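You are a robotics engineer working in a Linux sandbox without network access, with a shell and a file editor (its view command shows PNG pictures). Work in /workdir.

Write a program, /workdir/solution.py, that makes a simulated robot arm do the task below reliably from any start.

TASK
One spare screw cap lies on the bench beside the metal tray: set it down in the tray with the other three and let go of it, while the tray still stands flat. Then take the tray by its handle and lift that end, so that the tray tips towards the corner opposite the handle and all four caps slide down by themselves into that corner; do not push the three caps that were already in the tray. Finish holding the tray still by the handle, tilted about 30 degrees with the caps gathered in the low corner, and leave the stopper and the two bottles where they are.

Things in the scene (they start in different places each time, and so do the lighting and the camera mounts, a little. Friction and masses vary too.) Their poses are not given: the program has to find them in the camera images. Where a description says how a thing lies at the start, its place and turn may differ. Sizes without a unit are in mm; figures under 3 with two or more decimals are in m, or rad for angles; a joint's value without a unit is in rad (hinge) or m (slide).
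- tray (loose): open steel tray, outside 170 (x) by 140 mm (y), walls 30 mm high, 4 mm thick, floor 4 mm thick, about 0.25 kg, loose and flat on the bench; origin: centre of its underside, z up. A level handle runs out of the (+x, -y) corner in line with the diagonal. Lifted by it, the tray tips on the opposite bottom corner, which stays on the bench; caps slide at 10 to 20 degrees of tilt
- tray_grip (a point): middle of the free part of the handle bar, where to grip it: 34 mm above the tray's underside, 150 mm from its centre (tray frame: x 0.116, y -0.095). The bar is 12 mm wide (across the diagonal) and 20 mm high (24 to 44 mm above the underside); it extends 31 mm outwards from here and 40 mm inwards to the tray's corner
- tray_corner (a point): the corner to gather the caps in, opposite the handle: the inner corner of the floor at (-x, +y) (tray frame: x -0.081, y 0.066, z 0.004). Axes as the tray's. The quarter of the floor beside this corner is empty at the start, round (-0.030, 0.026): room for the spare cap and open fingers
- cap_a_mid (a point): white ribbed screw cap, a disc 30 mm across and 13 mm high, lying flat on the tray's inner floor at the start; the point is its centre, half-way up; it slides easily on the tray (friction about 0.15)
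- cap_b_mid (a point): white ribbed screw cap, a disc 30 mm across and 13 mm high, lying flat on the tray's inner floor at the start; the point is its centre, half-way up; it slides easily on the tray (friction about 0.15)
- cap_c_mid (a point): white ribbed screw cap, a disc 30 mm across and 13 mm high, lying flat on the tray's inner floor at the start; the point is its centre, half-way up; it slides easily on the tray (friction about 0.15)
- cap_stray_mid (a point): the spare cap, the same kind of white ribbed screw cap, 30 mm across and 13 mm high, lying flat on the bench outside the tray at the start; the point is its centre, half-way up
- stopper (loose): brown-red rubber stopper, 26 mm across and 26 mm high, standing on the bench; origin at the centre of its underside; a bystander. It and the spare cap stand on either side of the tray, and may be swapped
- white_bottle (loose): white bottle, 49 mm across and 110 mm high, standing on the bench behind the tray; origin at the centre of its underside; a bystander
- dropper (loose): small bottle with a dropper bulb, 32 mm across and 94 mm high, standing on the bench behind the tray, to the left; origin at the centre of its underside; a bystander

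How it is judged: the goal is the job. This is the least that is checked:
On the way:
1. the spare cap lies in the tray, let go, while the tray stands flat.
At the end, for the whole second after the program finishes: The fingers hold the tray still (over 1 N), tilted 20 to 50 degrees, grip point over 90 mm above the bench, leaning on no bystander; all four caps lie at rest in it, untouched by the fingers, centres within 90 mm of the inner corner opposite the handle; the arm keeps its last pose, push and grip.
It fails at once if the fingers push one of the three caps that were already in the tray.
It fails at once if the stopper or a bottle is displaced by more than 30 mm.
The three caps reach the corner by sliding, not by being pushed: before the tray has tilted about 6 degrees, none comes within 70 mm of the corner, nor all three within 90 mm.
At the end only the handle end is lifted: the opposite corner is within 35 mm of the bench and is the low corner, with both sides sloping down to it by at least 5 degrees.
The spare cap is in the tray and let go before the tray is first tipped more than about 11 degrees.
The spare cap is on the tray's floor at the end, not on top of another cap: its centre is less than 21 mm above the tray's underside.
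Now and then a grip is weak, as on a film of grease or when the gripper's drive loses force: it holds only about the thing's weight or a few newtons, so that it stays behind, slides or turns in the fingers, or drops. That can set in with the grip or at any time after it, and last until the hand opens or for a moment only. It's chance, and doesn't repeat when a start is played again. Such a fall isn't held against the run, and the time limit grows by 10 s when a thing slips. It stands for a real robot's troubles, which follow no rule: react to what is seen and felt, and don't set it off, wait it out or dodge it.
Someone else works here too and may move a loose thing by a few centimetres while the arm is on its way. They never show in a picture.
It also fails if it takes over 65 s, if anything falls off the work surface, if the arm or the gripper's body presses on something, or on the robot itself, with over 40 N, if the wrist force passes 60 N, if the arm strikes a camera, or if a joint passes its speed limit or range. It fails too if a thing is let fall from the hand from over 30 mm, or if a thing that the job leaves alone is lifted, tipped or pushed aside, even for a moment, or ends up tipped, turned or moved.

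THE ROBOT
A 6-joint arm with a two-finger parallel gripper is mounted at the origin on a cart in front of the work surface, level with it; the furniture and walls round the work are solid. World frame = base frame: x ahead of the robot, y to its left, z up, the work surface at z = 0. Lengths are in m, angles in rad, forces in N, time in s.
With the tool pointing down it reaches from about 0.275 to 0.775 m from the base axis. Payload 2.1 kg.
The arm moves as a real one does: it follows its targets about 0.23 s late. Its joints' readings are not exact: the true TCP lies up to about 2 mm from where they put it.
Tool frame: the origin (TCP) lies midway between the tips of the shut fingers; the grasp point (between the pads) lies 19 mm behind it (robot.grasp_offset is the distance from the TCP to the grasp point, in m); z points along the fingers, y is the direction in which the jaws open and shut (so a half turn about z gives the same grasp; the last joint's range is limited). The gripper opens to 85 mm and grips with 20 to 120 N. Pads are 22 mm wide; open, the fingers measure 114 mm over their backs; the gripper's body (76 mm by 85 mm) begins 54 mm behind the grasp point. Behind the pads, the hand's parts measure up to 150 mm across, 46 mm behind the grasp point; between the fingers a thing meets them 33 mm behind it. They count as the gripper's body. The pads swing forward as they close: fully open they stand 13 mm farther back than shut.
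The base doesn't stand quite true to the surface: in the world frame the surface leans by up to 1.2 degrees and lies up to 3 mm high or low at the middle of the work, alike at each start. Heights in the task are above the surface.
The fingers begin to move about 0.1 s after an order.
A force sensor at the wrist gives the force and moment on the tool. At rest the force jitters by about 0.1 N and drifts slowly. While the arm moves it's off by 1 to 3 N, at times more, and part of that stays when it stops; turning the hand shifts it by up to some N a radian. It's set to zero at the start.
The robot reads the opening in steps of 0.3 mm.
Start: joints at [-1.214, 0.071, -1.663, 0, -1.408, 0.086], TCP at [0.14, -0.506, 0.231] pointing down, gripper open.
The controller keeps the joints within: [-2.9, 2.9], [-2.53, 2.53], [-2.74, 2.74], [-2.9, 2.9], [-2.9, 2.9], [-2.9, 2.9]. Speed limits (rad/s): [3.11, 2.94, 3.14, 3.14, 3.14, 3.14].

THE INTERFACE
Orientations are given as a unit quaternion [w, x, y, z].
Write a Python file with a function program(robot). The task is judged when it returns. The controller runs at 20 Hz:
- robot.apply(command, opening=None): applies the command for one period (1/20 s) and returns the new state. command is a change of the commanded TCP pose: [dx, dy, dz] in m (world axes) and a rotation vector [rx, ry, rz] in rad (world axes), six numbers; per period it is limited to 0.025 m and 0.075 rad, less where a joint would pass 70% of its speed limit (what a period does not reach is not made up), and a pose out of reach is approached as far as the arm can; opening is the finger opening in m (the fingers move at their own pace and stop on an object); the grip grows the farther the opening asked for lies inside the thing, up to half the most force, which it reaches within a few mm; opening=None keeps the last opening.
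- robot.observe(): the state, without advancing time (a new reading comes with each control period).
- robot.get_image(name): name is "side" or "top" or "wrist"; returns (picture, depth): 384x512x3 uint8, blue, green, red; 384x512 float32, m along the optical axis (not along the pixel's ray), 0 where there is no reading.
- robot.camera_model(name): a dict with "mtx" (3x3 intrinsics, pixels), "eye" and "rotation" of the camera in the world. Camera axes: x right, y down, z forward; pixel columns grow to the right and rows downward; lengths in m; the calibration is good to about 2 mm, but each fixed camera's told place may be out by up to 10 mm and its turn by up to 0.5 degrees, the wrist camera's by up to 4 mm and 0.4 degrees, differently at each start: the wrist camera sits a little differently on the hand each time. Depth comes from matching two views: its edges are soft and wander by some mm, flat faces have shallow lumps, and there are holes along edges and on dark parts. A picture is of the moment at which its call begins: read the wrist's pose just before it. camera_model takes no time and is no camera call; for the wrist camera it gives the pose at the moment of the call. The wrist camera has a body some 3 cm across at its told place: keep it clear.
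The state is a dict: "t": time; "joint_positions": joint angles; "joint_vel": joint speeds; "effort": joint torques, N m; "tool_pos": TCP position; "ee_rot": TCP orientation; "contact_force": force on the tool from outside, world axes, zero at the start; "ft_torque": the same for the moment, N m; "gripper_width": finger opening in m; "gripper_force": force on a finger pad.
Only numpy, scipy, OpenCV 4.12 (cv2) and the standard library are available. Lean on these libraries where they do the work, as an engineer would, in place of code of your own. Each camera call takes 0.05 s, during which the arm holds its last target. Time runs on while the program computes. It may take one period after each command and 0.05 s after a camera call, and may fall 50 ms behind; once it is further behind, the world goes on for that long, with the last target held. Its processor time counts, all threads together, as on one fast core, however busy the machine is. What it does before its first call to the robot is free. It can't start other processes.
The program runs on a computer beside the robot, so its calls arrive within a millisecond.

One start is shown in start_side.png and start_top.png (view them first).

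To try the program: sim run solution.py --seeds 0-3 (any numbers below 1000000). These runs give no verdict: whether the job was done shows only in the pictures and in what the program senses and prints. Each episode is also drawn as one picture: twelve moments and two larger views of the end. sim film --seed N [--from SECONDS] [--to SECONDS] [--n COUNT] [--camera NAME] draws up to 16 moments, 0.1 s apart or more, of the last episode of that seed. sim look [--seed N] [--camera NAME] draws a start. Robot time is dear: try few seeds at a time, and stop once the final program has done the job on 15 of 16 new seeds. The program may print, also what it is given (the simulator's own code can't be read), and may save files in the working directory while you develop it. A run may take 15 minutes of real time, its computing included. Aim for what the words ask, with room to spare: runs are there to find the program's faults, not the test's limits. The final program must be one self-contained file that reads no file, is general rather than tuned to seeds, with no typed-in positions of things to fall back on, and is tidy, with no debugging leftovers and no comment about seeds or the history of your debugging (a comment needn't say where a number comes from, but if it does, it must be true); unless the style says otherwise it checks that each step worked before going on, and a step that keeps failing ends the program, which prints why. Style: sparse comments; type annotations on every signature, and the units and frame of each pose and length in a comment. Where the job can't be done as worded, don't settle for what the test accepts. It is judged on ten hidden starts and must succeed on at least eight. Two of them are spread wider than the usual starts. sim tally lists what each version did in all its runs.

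```bash
cd /workdir; ls -la; sim --help; nproc; python3 -c "import cv2,scipy;print(cv2.__version__)"
```

View /workdir/start_side.png

View /workdir/start_top.png

```text
total 636
drwxr-xr-x  3 agent agent   4096 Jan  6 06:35 .
drwxr-xr-x 23 root  root    4096 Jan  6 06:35 ..
drwxr-xr-x  2 agent agent   4096 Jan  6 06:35 pics
-rw-r--r--  1 agent agent 295334 Jan  1  1970 start_side.png
-rw-r--r--  1 agent agent 339434 Jan  1  1970 start_top.png
usage: sim [-h] {run,look,film,tally} ...

positional arguments:
  {run,look,film,tally}

options:
  -h, --help            show this help message and exit
4
4.12.0
```

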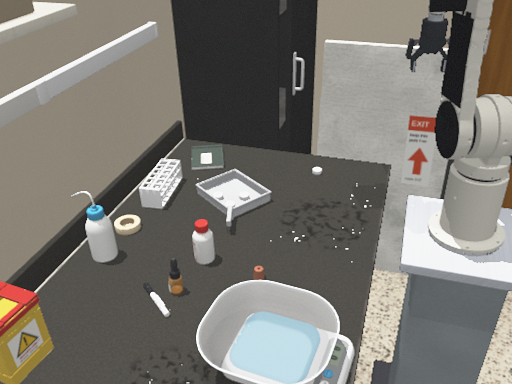

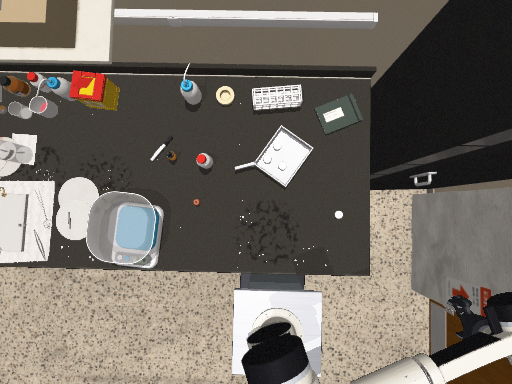

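```bash
cd /workdir; for c in run look film tally; do sim $c --help; done; ls pics; sim tally
```

```text
usage: sim run [-h] [--seeds SEEDS] [--film] program

positional arguments:
  program

options:
  -h, --help     show this help message and exit
  --seeds SEEDS
  --film
usage: sim look [-h] [--seed SEED] [--camera CAMERA]

options:
  -h, --help       show this help message and exit
  --seed SEED
  --camera CAMERA
usage: sim film [-h] [--seed SEED] [--from START] [--to STOP] [--n N]
                [--camera CAMERA]

options:
  -h, --help       show this help message and exit
  --seed SEED
  --from START
  --to STOP
  --n N
  --camera CAMERA
usage: sim tally [-h] [program]

positional arguments:
  program

options:
  -h, --help  show this help message and exit
no runs yet
```

```bash
cd /workdir; for s in 1 2 3 4 5 6; do sim look --seed $s --camera top; done; ls pics
```

```text
picture: /workdir/pics/look_1.png
picture: /workdir/pics/look_2.png
picture: /workdir/pics/look_3.png
picture: /workdir/pics/look_4.png
picture: /workdir/pics/look_5.png
picture: /workdir/pics/look_6.png
look_1.png
look_2.png
look_3.png
look_4.png
look_5.png
look_6.png
```

```bash
cd /workdir; python3 -c "
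import cv2,numpy as np
im=[cv2.imread(f'pics/look_{i}.png') for i in range(1,7)]
print(im[0].shape)
cv2.imwrite('m.png',np.vstack([np.hstack(im[:3]),np.hstack(im[3:])]))"
```

View /workdir/m.png

```text
(384, 512, 3)
```

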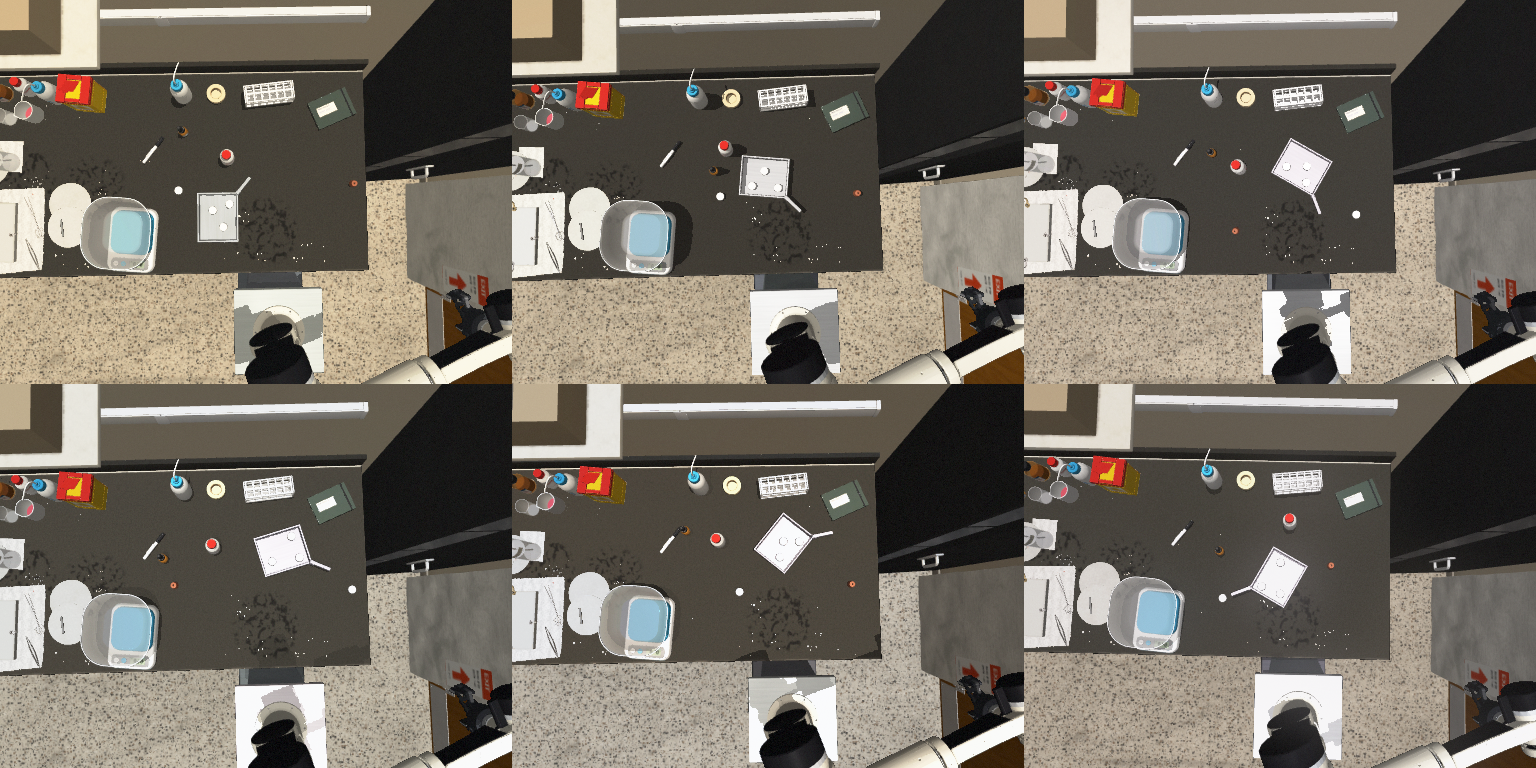

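```bash
cd /workdir; mkdir -p data; cat > probe.py <<'E'
import numpy as np, pickle, time, os
from scipy.spatial.transform import Rotation as R
def rot(s): 
    q=s['ee_rot']; return R.from_quat([q[1],q[2],q[3],q[0]])
def program(robot):
    log=[];shots=[]
    def snap(n):
        s=robot.observe(); m=robot.camera_model(n); im,d=robot.get_image(n); shots.append((n,s,m,im,d))
    s=robot.observe(); print(s, robot.grasp_offset, rot(s).as_matrix())
    for n in ('top','side','wrist'): snap(n); print(n,shots[-1][2])
    P=[np.array(s['tool_pos']),rot(s)]
    def go(p,r,T,op=None):
        p0,r0=P; rv=(r*r0.inv()).as_rotvec(); n=int(T*20); u0=0
        for i in range(1,n+11):
            u=min(1,i/n); u=u*u*(3-2*u)
            log.append(robot.apply(np.r_[(np.array(p)-p0)*(u-u0),rv*(u-u0)],op)); u0=u
        P[0]=np.array(p);P[1]=r
        print(p,log[-1]['tool_pos'],log[-1]['joint_positions'],log[-1]['contact_force'])
    r0=P[1]
    go([0.42,-0.25,0.25],R.from_euler('z',0.7)*r0,2); snap('wrist')
    go([0.5,0.0,0.25],R.from_euler('z',1.3)*r0,2); snap('wrist'); snap('top')
    go([0.5,0.0,0.16],R.from_euler('z',1.3)*r0,1,0.04); snap('wrist')
    go([0.45,0.1,0.25],R.from_euler('x',0.5)*R.from_euler('z',0.5)*r0,2,0.0); snap('wrist')
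    go([0.55,-0.1,0.25],R.from_euler('y',0.5)*R.from_euler('z',2)*r0,3,0.085); snap('wrist')
    k=len(os.listdir('data'))
    pickle.dump((log,shots),open(f'data/p{k}.pkl','wb'))
E
sim run probe.py --seeds 1-2; ls data pics
```

```text
seed 1: ran (14.25 s)
  peaks (forces smoothed over 0.04 s; joint_speed as a share of its limit): {'wrist_N': 0.46, 'joint_speed': 0.22}
  printed:
    {'t': 0.0, 'joint_positions': array([-1.21449678e+00,  7.06339001e-02, -1.66374712e+00,  6.63509643e-05,
           -1.40771184e+00,  8.65027078e-02]), 'joint_vel': array([-0.00027148,  0.00010206, -0.00151983, -0.00023062,  0.0022843 ,
            0.00166874]), 'effort': array([-1.08319576e-01, -2.72862811e+01,  2.14633345e+01, -7.97346618e-01,
            4.85219082e-02,  1.04416801e-02]), 'tool_pos': array([ 0.13990193, -0.5058192 ,  0.23102991]), 'ee_rot': array([-1.61360166e-04,  7.95777970e-01, -6.05588440e-01, -1.93867791e-04]), 'contact_force': array([0., 0., 0.]), 'ft_torque': array([0.00808133, 0.00538724, 0.00304513]), 'gripper_force': 0.0, 'gripper_width': 0.08544900000000001} 0.0187 [[ 2.66525207e-01 -9.63827942e-01 -1.13115731e-04]
     [-9.63827816e-01 -2.66525231e-01  4.91621917e-04]
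     [-5.03987136e-04 -2.20055455e-05 -9.99999873e-01]]
    top {'mtx': array([[376.14920486,   0.        , 257.50817861],
           [  0.        , 376.14920486, 186.53268118],
           [  0.        ,   0.        ,   1.        ]]), 'eye': array([0.47285005, 0.06093148, 1.36032913]), 'rotation': array([ 0.01453201, -0.70014036,  0.71383268, -0.00593375])}
    side {'mtx': array([[497.39389005,   0.        , 258.87581744],
           [  0.        , 497.39389005, 198.85851012],
           [  0.        ,   0.        ,   1.        ]]), 'eye': array([0.20887457, 1.12086307, 0.80979622]), 'rotation': array([ 0.067542  , -0.12302922,  0.87667623, -0.46015288])}
    wrist {'mtx': array([[421.98078426,   0.        , 262.7156135 ],
           [  0.        , 421.98078426, 192.44912146],
           [  0.        ,   0.        ,   1.        ]]), 'eye': array([ 0.15469312, -0.58530334,  0.37304241]), 'rotation': array([-0.02121894, -0.13332879,  0.97846162,  0.15616036])}
    [0.42, -0.25, 0.25] [ 0.41958306 -0.25066235  0.25031087] [-4.45662547e-01 -4.24540951e-02 -1.73937439e+00  7.71712092e-05
     -1.44449847e+00  1.56620355e-01] [0.60641194 1.19225679 0.09110849]
    [0.5, 0.0, 0.25] [ 0.49993828 -0.00063801  0.25031852] [ 8.94909616e-02 -9.84513863e-03 -1.70733950e+00  7.57039657e-05
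     -1.44399963e+00  9.14921995e-02] [0.52318093 2.02593189 0.10994007]
    [0.5, 0.0, 0.16] [ 5.00185283e-01 -1.94091687e-04  1.60724338e-01] [ 9.04198418e-02  4.73380221e-02 -1.83123879e+00 -5.96450420e-05
     -1.26250042e+00  9.14260534e-02] [ 0.54612781  2.23825961 -0.18695037]
    [0.45, 0.1, 0.25] [0.45010623 0.09979204 0.25006475] [-0.03642469 -0.12699051 -1.84698895  0.50279199 -1.45776333  0.6968368 ] [ 0.58222513 -0.02046704 -0.55747319]
    [0.55, -0.1, 0.25] [ 0.54998525 -0.10013979  0.2503215 ] [-0.07760846  0.63860332 -1.00613755 -0.04041429 -1.99518303 -0.78334356] [ 0.42771214  3.23727568 -0.42431362]
seed 2: ran (14.25 s)
  peaks (forces smoothed over 0.04 s; joint_speed as a share of its limit): {'wrist_N': 0.46, 'joint_speed': 0.22}
  printed:
    {'t': 0.0, 'joint_positions': array([-1.21448881e+00,  7.06341028e-02, -1.66374331e+00,  7.16925684e-05,
           -1.40771828e+00,  8.65074580e-02]), 'joint_vel': array([-0.0005024 , -0.0010541 ,  0.00123906,  0.00051458,  0.00138702,
           -0.00130865]), 'effort': array([-1.10707914e-01, -2.72961529e+01,  2.14573540e+01, -7.99233031e-01,
            3.71626438e-02, -8.05442013e-03]), 'tool_pos': array([ 0.13990735, -0.50581693,  0.23103142]), 'ee_rot': array([-1.64344217e-04,  7.95778682e-01, -6.05587504e-01, -1.93658672e-04]), 'contact_force': array([0., 0., 0.]), 'ft_torque': array([-0.00012406,  0.00117404,  0.00088534]), 'gripper_force': 0.0, 'gripper_width': 0.08544900000000001} 0.0187 [[ 2.66527474e-01 -9.63827315e-01 -1.09169277e-04]
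     [-9.63827188e-01 -2.66527495e-01  4.96117792e-04]
     [-5.07268494e-04 -2.70087053e-05 -9.99999871e-01]]
    top {'mtx': array([[376.14920486,   0.        , 257.50817861],
           [  0.        , 376.14920486, 186.53268118],
           [  0.        ,   0.        ,   1.        ]]), 'eye': array([0.46277199, 0.05096893, 1.39355782]), 'rotation': array([ 0.02583815, -0.69590061,  0.71758316, -0.01136398])}
    side {'mtx': array([[497.39389005,   0.        , 258.87581744],
           [  0.        , 497.39389005, 198.85851012],
           [  0.        ,   0.        ,   1.        ]]), 'eye': array([0.21504197, 1.11834148, 0.80552384]), 'rotation': array([ 0.0811307 , -0.1275714 ,  0.87589696, -0.45820068])}
    wrist {'mtx': array([[421.98078426,   0.        , 262.7156135 ],
           [  0.        , 421.98078426, 192.44912146],
           [  0.        ,   0.        ,   1.        ]]), 'eye': array([ 0.15469948, -0.58530386,  0.37303759]), 'rotation': array([-0.02121894, -0.13332879,  0.97846162,  0.15616036])}
    [0.42, -0.25, 0.25] [ 0.41957779 -0.25066517  0.25031423] [-4.45670622e-01 -4.24766959e-02 -1.73938993e+00  7.43781782e-05
     -1.44449260e+00  1.56608634e-01] [ 0.02775462  0.36326948 -0.20426436]
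    [0.5, 0.0, 0.25] [ 0.49993624 -0.00063809  0.2503211 ] [ 8.94884046e-02 -9.86224155e-03 -1.70735087e+00  8.00088720e-05
     -1.44399400e+00  9.15020964e-02] [-0.07454318  0.61825183 -0.30004606]
    [0.5, 0.0, 0.16] [ 5.00183553e-01 -1.92261908e-04  1.60725389e-01] [ 9.04223779e-02  4.73220643e-02 -1.83125286e+00 -5.73231673e-05
     -1.26249117e+00  9.14247378e-02] [0.12905187 0.79976425 0.01044987]
    [0.45, 0.1, 0.25] [0.45009321 0.0997931  0.2500567 ] [-0.03642179 -0.12700887 -1.84702163  0.50278953 -1.45776599  0.69683986] [ 0.27968501  0.05138905 -0.04486151]
    [0.55, -0.1, 0.25] [ 0.54998279 -0.10014496  0.25031761] [-0.0776138   0.63859253 -1.00615975 -0.04042211 -1.99516592 -0.78334023] [-0.57472859  0.97447813 -0.06572947]
seed 1 drawn, picture: /workdir/pics/film_2_1.png
seed 2 drawn, picture: /workdir/pics/film_2_2.png
2 run
data:
p0.pkl
p1.pkl

pics:
film_2_1.png
film_2_2.png
look_1.png
look_2.png
look_3.png
look_4.png
look_5.png
look_6.png
```

```bash
cd /workdir; cat > v.py <<'E'
import pickle,cv2,numpy as np,sys
log,shots=pickle.load(open(sys.argv[1],'rb'))
from scipy.spatial.transform import Rotation as R
def hm(m,d):
    q=m['rotation'];r=R.from_quat([*q[1:],q[0]]).as_matrix();K=m['mtx']
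    v,u=np.mgrid[:384,:512]
    P=np.dstack([(u-K[0,2])/K[0,0]*d,(v-K[1,2])/K[1,1]*d,d])@r.T+m['eye']
    h=cv2.applyColorMap(np.clip((P[...,2]+0.015)/0.07*255,0,255).astype('u1'),cv2.COLORMAP_TURBO);h[d==0]=0
    return h
idx=[int(a) for a in sys.argv[2:]]
cv2.imwrite('m.png',np.vstack([np.hstack([shots[i][3] for i in idx]),np.hstack([hm(shots[i][2],shots[i][4]) for i in idx])]))
E
python3 v.py data/p0.pkl 0 3 4 6; cp m.png m1.png; python3 v.py data/p1.pkl 0 4 6 7
```

View /workdir/m1.png

View /workdir/m.png

View /workdir/pics/film_2_1.png

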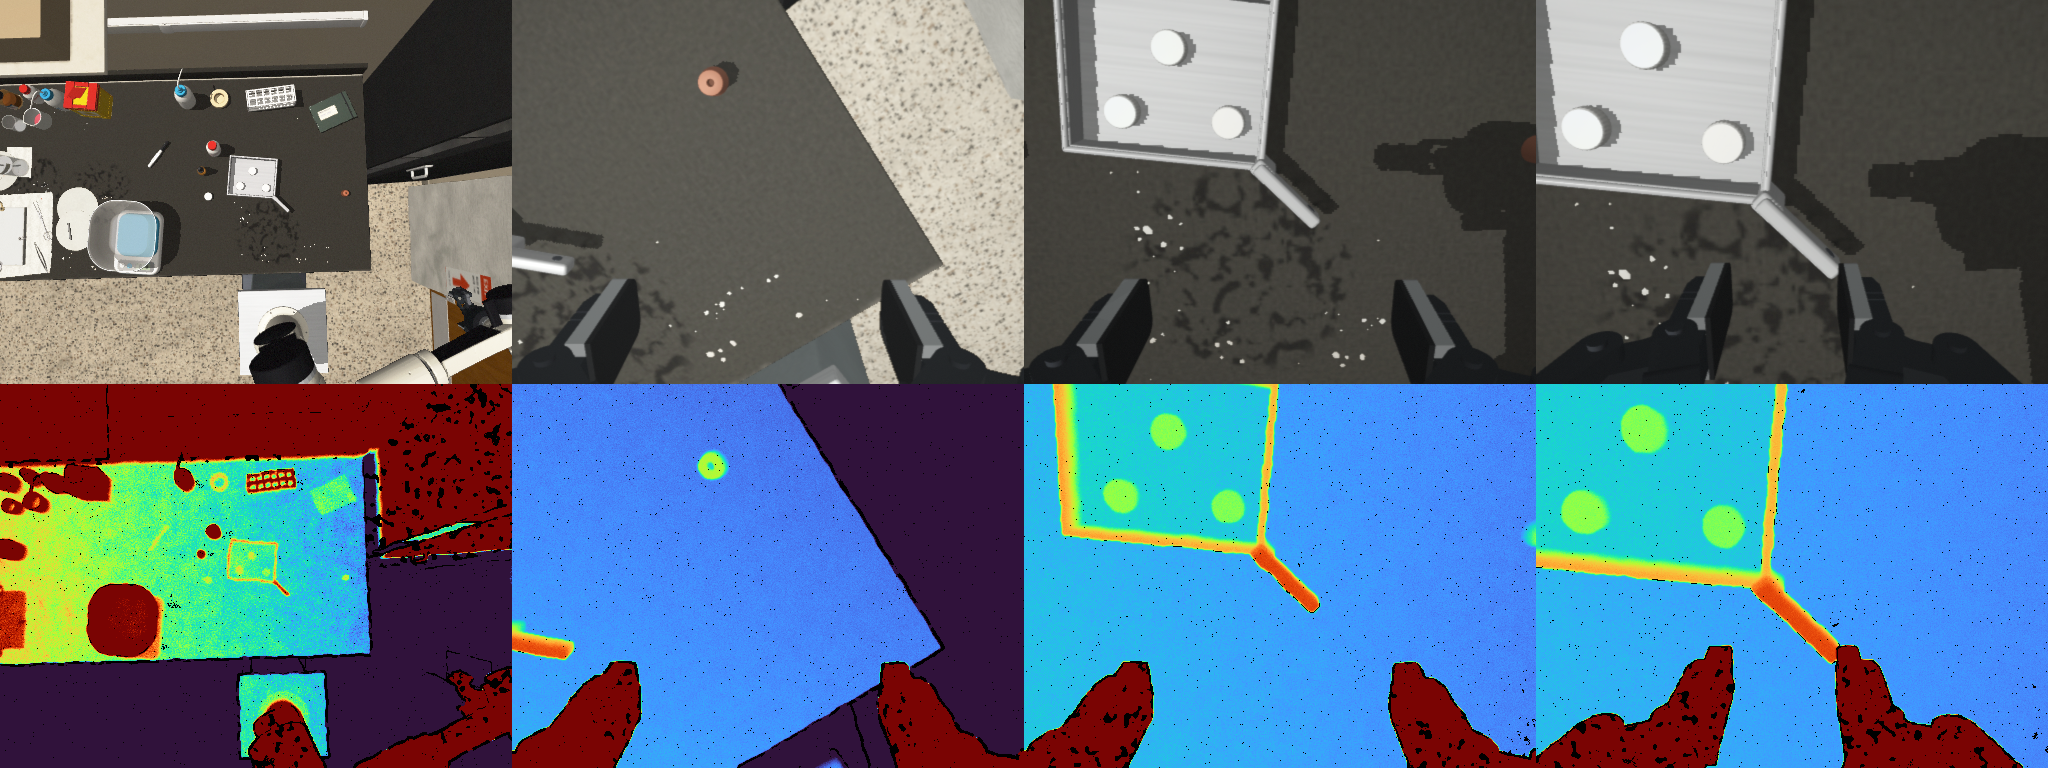

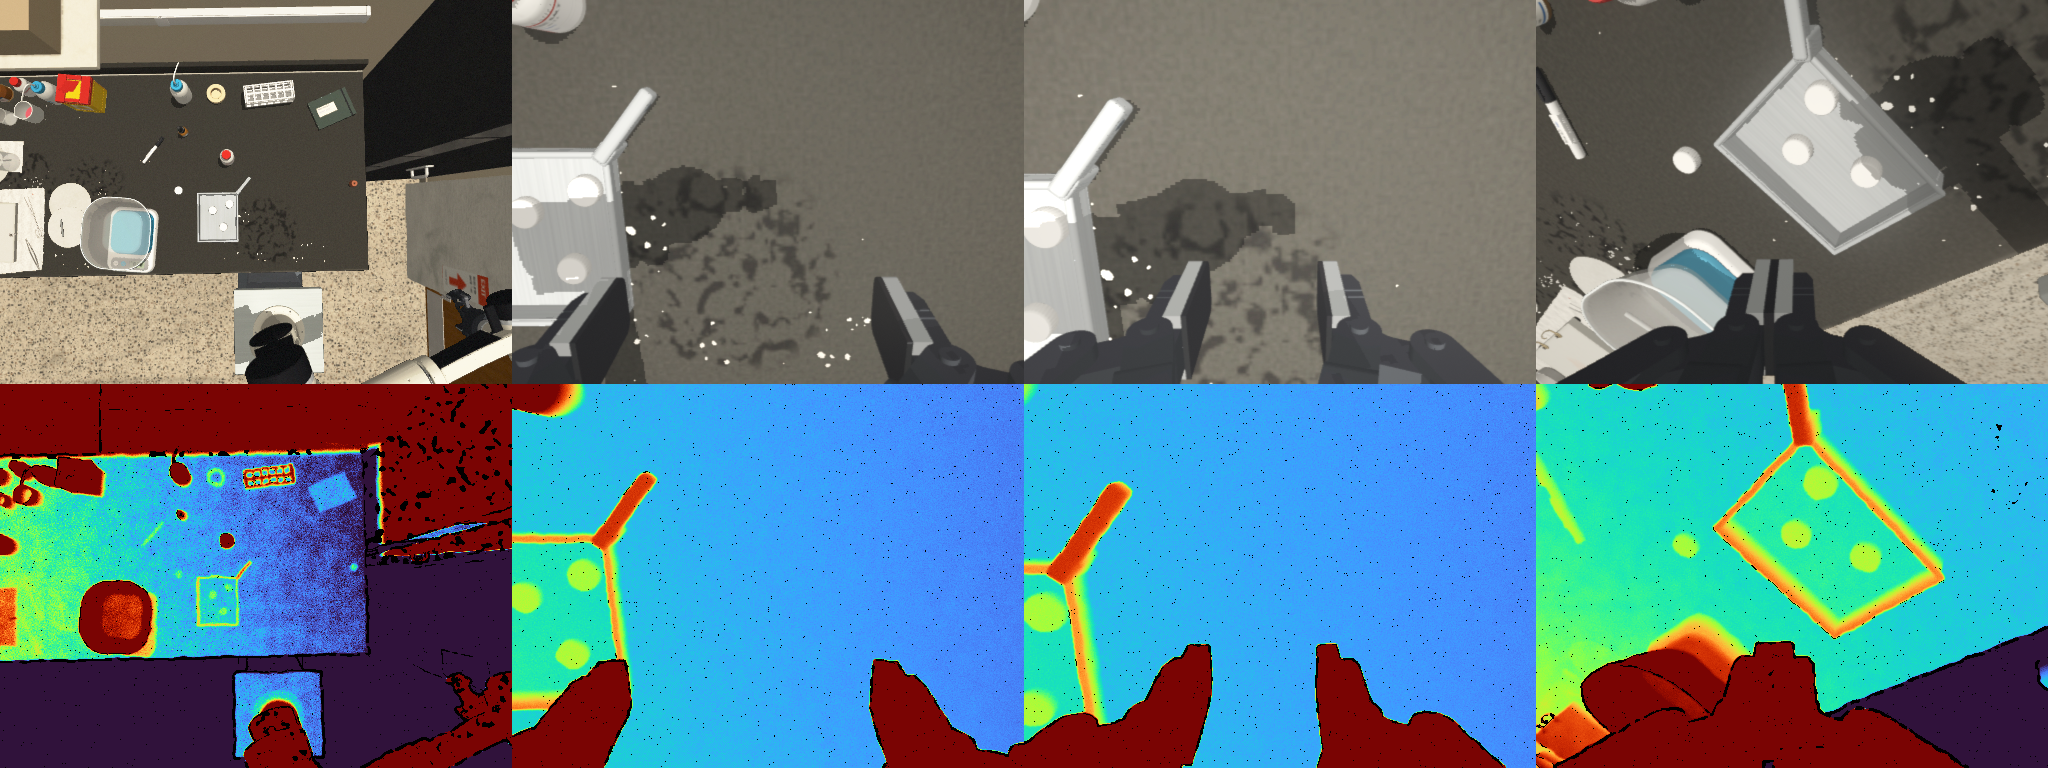

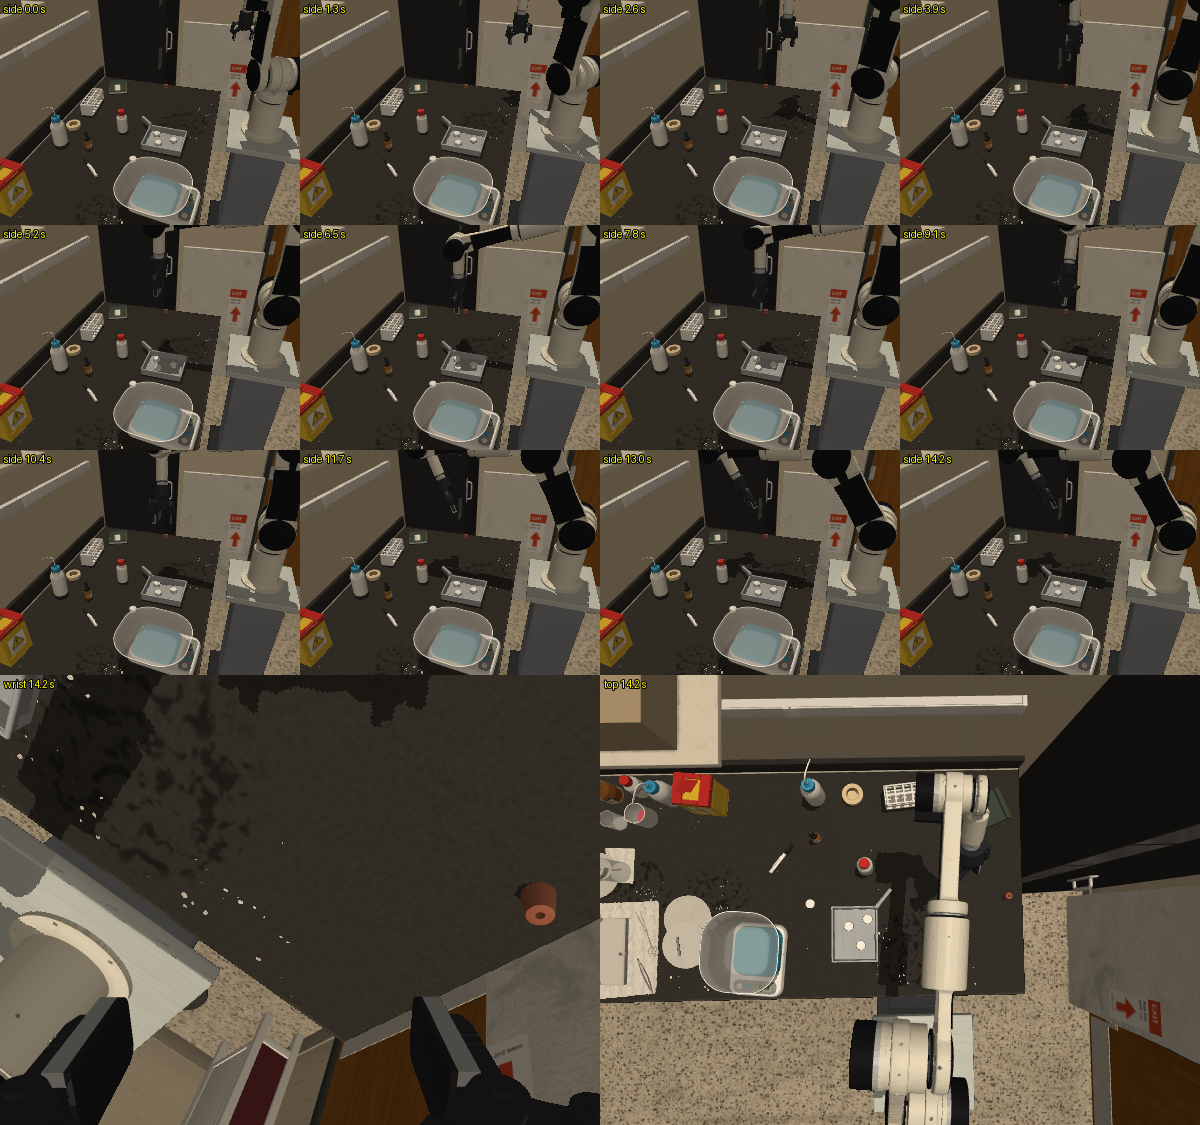

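```bash
cd /workdir; cat > fitk.py <<'E'
import pickle,numpy as np
from scipy.spatial.transform import Rotation as R
from scipy.optimize import least_squares
import itertools
log,shots=pickle.load(open('data/p0.pkl','rb'))
L=log[::4]
Q=np.array([s['joint_positions'] for s in L]);P=np.array([s['tool_pos'] for s in L]);Rm=R.from_quat([[*s['ee_rot'][1:],s['ee_rot'][0]] for s in L])
best=[]
for sg in itertools.product([1,-1],repeat=5):
  for z3 in 'zx':
    ax=np.array([[0,0,1],[0,sg[0],0],[0,sg[1],0],np.array([0,0,1] if z3=='z' else [1,0,0])*sg[2],[0,sg[3],0],np.array([0,0,1] if z3=='z' else [1,0,0])*sg[4]],float)
    r=R.identity(len(Q));rs=[]
    for i in range(6): r=r*R.from_rotvec(Q[:,i:i+1]*ax[i]);rs.append(r)
    t=r.inv()*Rm; best.append(((t*t.mean().inv()).magnitude().max(),ax,t.mean(),rs))
best.sort(key=lambda b:b[0]);e,ax,t,rs=best[0];print(e,best[1][0],ax,t.as_matrix().round(4))
M=[r.as_matrix() for r in rs]
cols={'h':np.tile([0,0,1.],(len(Q),1))}
for n,i,k in [('1x',0,0),('1y',0,1),('2x',1,0),('2z',1,2),('3x',2,0),('3z',2,2),('4y',3,1),('4x',3,0),('5x',4,0),('5z',4,2),('6x',5,0),('6y',5,1)]: cols[n]=M[i][:,:,k]
A=np.stack([c.ravel() for c in cols.values()],1);x=np.linalg.lstsq(A,P.ravel(),rcond=None)[0]
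print(dict(zip(cols,x.round(4))),abs(A@x-P.ravel()).max())
print([ (round(s['t'],2),round(s['gripper_width'],4),round(s['gripper_force'],1)) for s in log[98:200:2]])
# finger points in tool frame
import cv2
ims=[]
for f in ('p0','p1'):
  log,shots=pickle.load(open(f'data/{f}.pkl','rb'));row=[]
  for i in (4,6,7):
    n,s,m,im,d=shots[i];q=m['rotation'];r=R.from_quat([*q[1:],q[0]]).as_matrix();K=m['mtx'];v,u=np.mgrid[:384,:512]
    W=np.dstack([(u-K[0,2])/K[0,0]*d,(v-K[1,2])/K[1,1]*d,d])@r.T+m['eye'];q=s['ee_rot'];rt=R.from_quat([*q[1:],q[0]]).as_matrix()
    T=((W-s['tool_pos'])@rt)[(d>0)&(d<0.2)]
    print(f,i,s['gripper_width'],((m['eye']-s['tool_pos'])@rt).round(4),(rt.T@r).round(3).tolist())
    c=np.zeros((400,1000,3),'u1')
    for a,o in ((1,320),(0,820)):
        uu=(T[:,a]*4000+o).astype(int).clip(0,999);vv=(T[:,2]*4000+340).astype(int).clip(0,399);c[vv,uu]=255
        cv2.line(c,(o,0),(o,399),(0,0,255))
    for z in range(-8,2): cv2.line(c,(0,340+z*40),(999,340+z*40),(0,90 if z else 255,0))
    row.append(c)
  ims.append(np.vstack(row))
cv2.imwrite('m.png',np.hstack(ims))
E
python3 fitk.py
```

View /workdir/m.png

```text
6.182281736961728e-16 0.30263723891743227 [[ 0.  0.  1.]
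 [ 0.  1.  0.]
 [ 0. -1.  0.]
 [ 0.  0.  1.]
 [ 0. -1.  0.]
 [ 0.  0.  1.]] [[-1. -0. -0.]
 [ 0. -1.  0.]
 [-0. -0.  1.]]
{'h': np.float64(0.291), '1x': np.float64(-0.0), '1y': np.float64(0.0087), '2x': np.float64(-0.0), '2z': np.float64(0.3464), '3x': np.float64(0.0), '3z': np.float64(0.5053), '4y': np.float64(-0.054), '4x': np.float64(-0.0), '5x': np.float64(0.0), '5z': np.float64(0.3233), '6x': np.float64(-0.0), '6y': np.float64(0.0)} 8.326672684688674e-16
[(5.15, 0.0854, 0.0), (5.35, 0.0854, 0.0), (5.45, 0.0798, 0.0), (5.55, 0.0664, 0.0), (5.65, 0.0516, 0.0), (5.75, 0.0401, 0.0), (5.85, 0.0401, 0.0), (5.95, 0.0401, 0.0), (6.05, 0.0401, 0.0), (6.15, 0.0401, 0.0), (6.25, 0.0401, 0.0), (6.35, 0.0401, 0.0), (6.45, 0.0401, 0.0), (6.55, 0.0401, 0.0), (6.65, 0.0401, 0.0), (6.75, 0.0401, 0.0), (6.9, 0.0401, 0.0), (7.0, 0.0341, 0.0), (7.1, 0.0191, 0.0), (7.2, 0.0041, 0.0), (7.3, 0.0, 0.0), (7.4, 0.0, 0.0), (7.5, 0.0, 0.0), (7.6, 0.0, 0.0), (7.7, 0.0, 0.0), (7.8, 0.0, 0.0), (7.9, 0.0, 0.0), (8.0, 0.0, 0.0), (8.1, 0.0, 0.0), (8.2, 0.0, 0.0), (8.3, 0.0, 0.0), (8.4, 0.0, 0.0), (8.5, 0.0, 0.0), (8.6, 0.0, 0.0), (8.7, 0.0, 0.0), (8.8, 0.0, 0.0), (8.9, 0.0, 0.0), (9.0, 0.0, 0.0), (9.1, 0.0, 0.0), (9.2, 0.0, 0.0), (9.3, 0.0, 0.0), (9.45, 0.0, 0.0), (9.55, 0.0059, 0.0), (9.65, 0.0207, 0.0), (9.75, 0.0357, 0.0), (9.85, 0.0507, 0.0), (9.95, 0.0654, 0.0), (10.05, 0.0789, 0.0), (10.15, 0.0851, 0.0), (10.25, 0.0851, 0.0), (10.35, 0.0851, 0.0)]
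p0 4 0.08544900000000001 [ 0.0805  0.0069 -0.142 ] [[0.001, -0.95, -0.311], [1.0, 0.001, 0.0], [0.0, -0.311, 0.95]]
p0 6 0.040064 [ 0.0805  0.0069 -0.142 ] [[0.001, -0.95, -0.311], [1.0, 0.001, 0.0], [0.0, -0.311, 0.95]]
p0 7 0.0 [ 0.0805  0.0069 -0.142 ] [[0.001, -0.95, -0.311], [1.0, 0.001, 0.0], [0.0, -0.311, 0.95]]
p1 4 0.08544900000000001 [ 0.0805  0.0069 -0.142 ] [[0.001, -0.95, -0.311], [1.0, 0.001, 0.0], [0.0, -0.311, 0.95]]
p1 6 0.040064 [ 0.0805  0.0069 -0.142 ] [[0.001, -0.95, -0.311], [1.0, 0.001, 0.0], [0.0, -0.311, 0.95]]
p1 7 0.0 [ 0.0805  0.0069 -0.142 ] [[0.001, -0.95, -0.311], [1.0, 0.001, 0.0], [0.0, -0.311, 0.95]]
```

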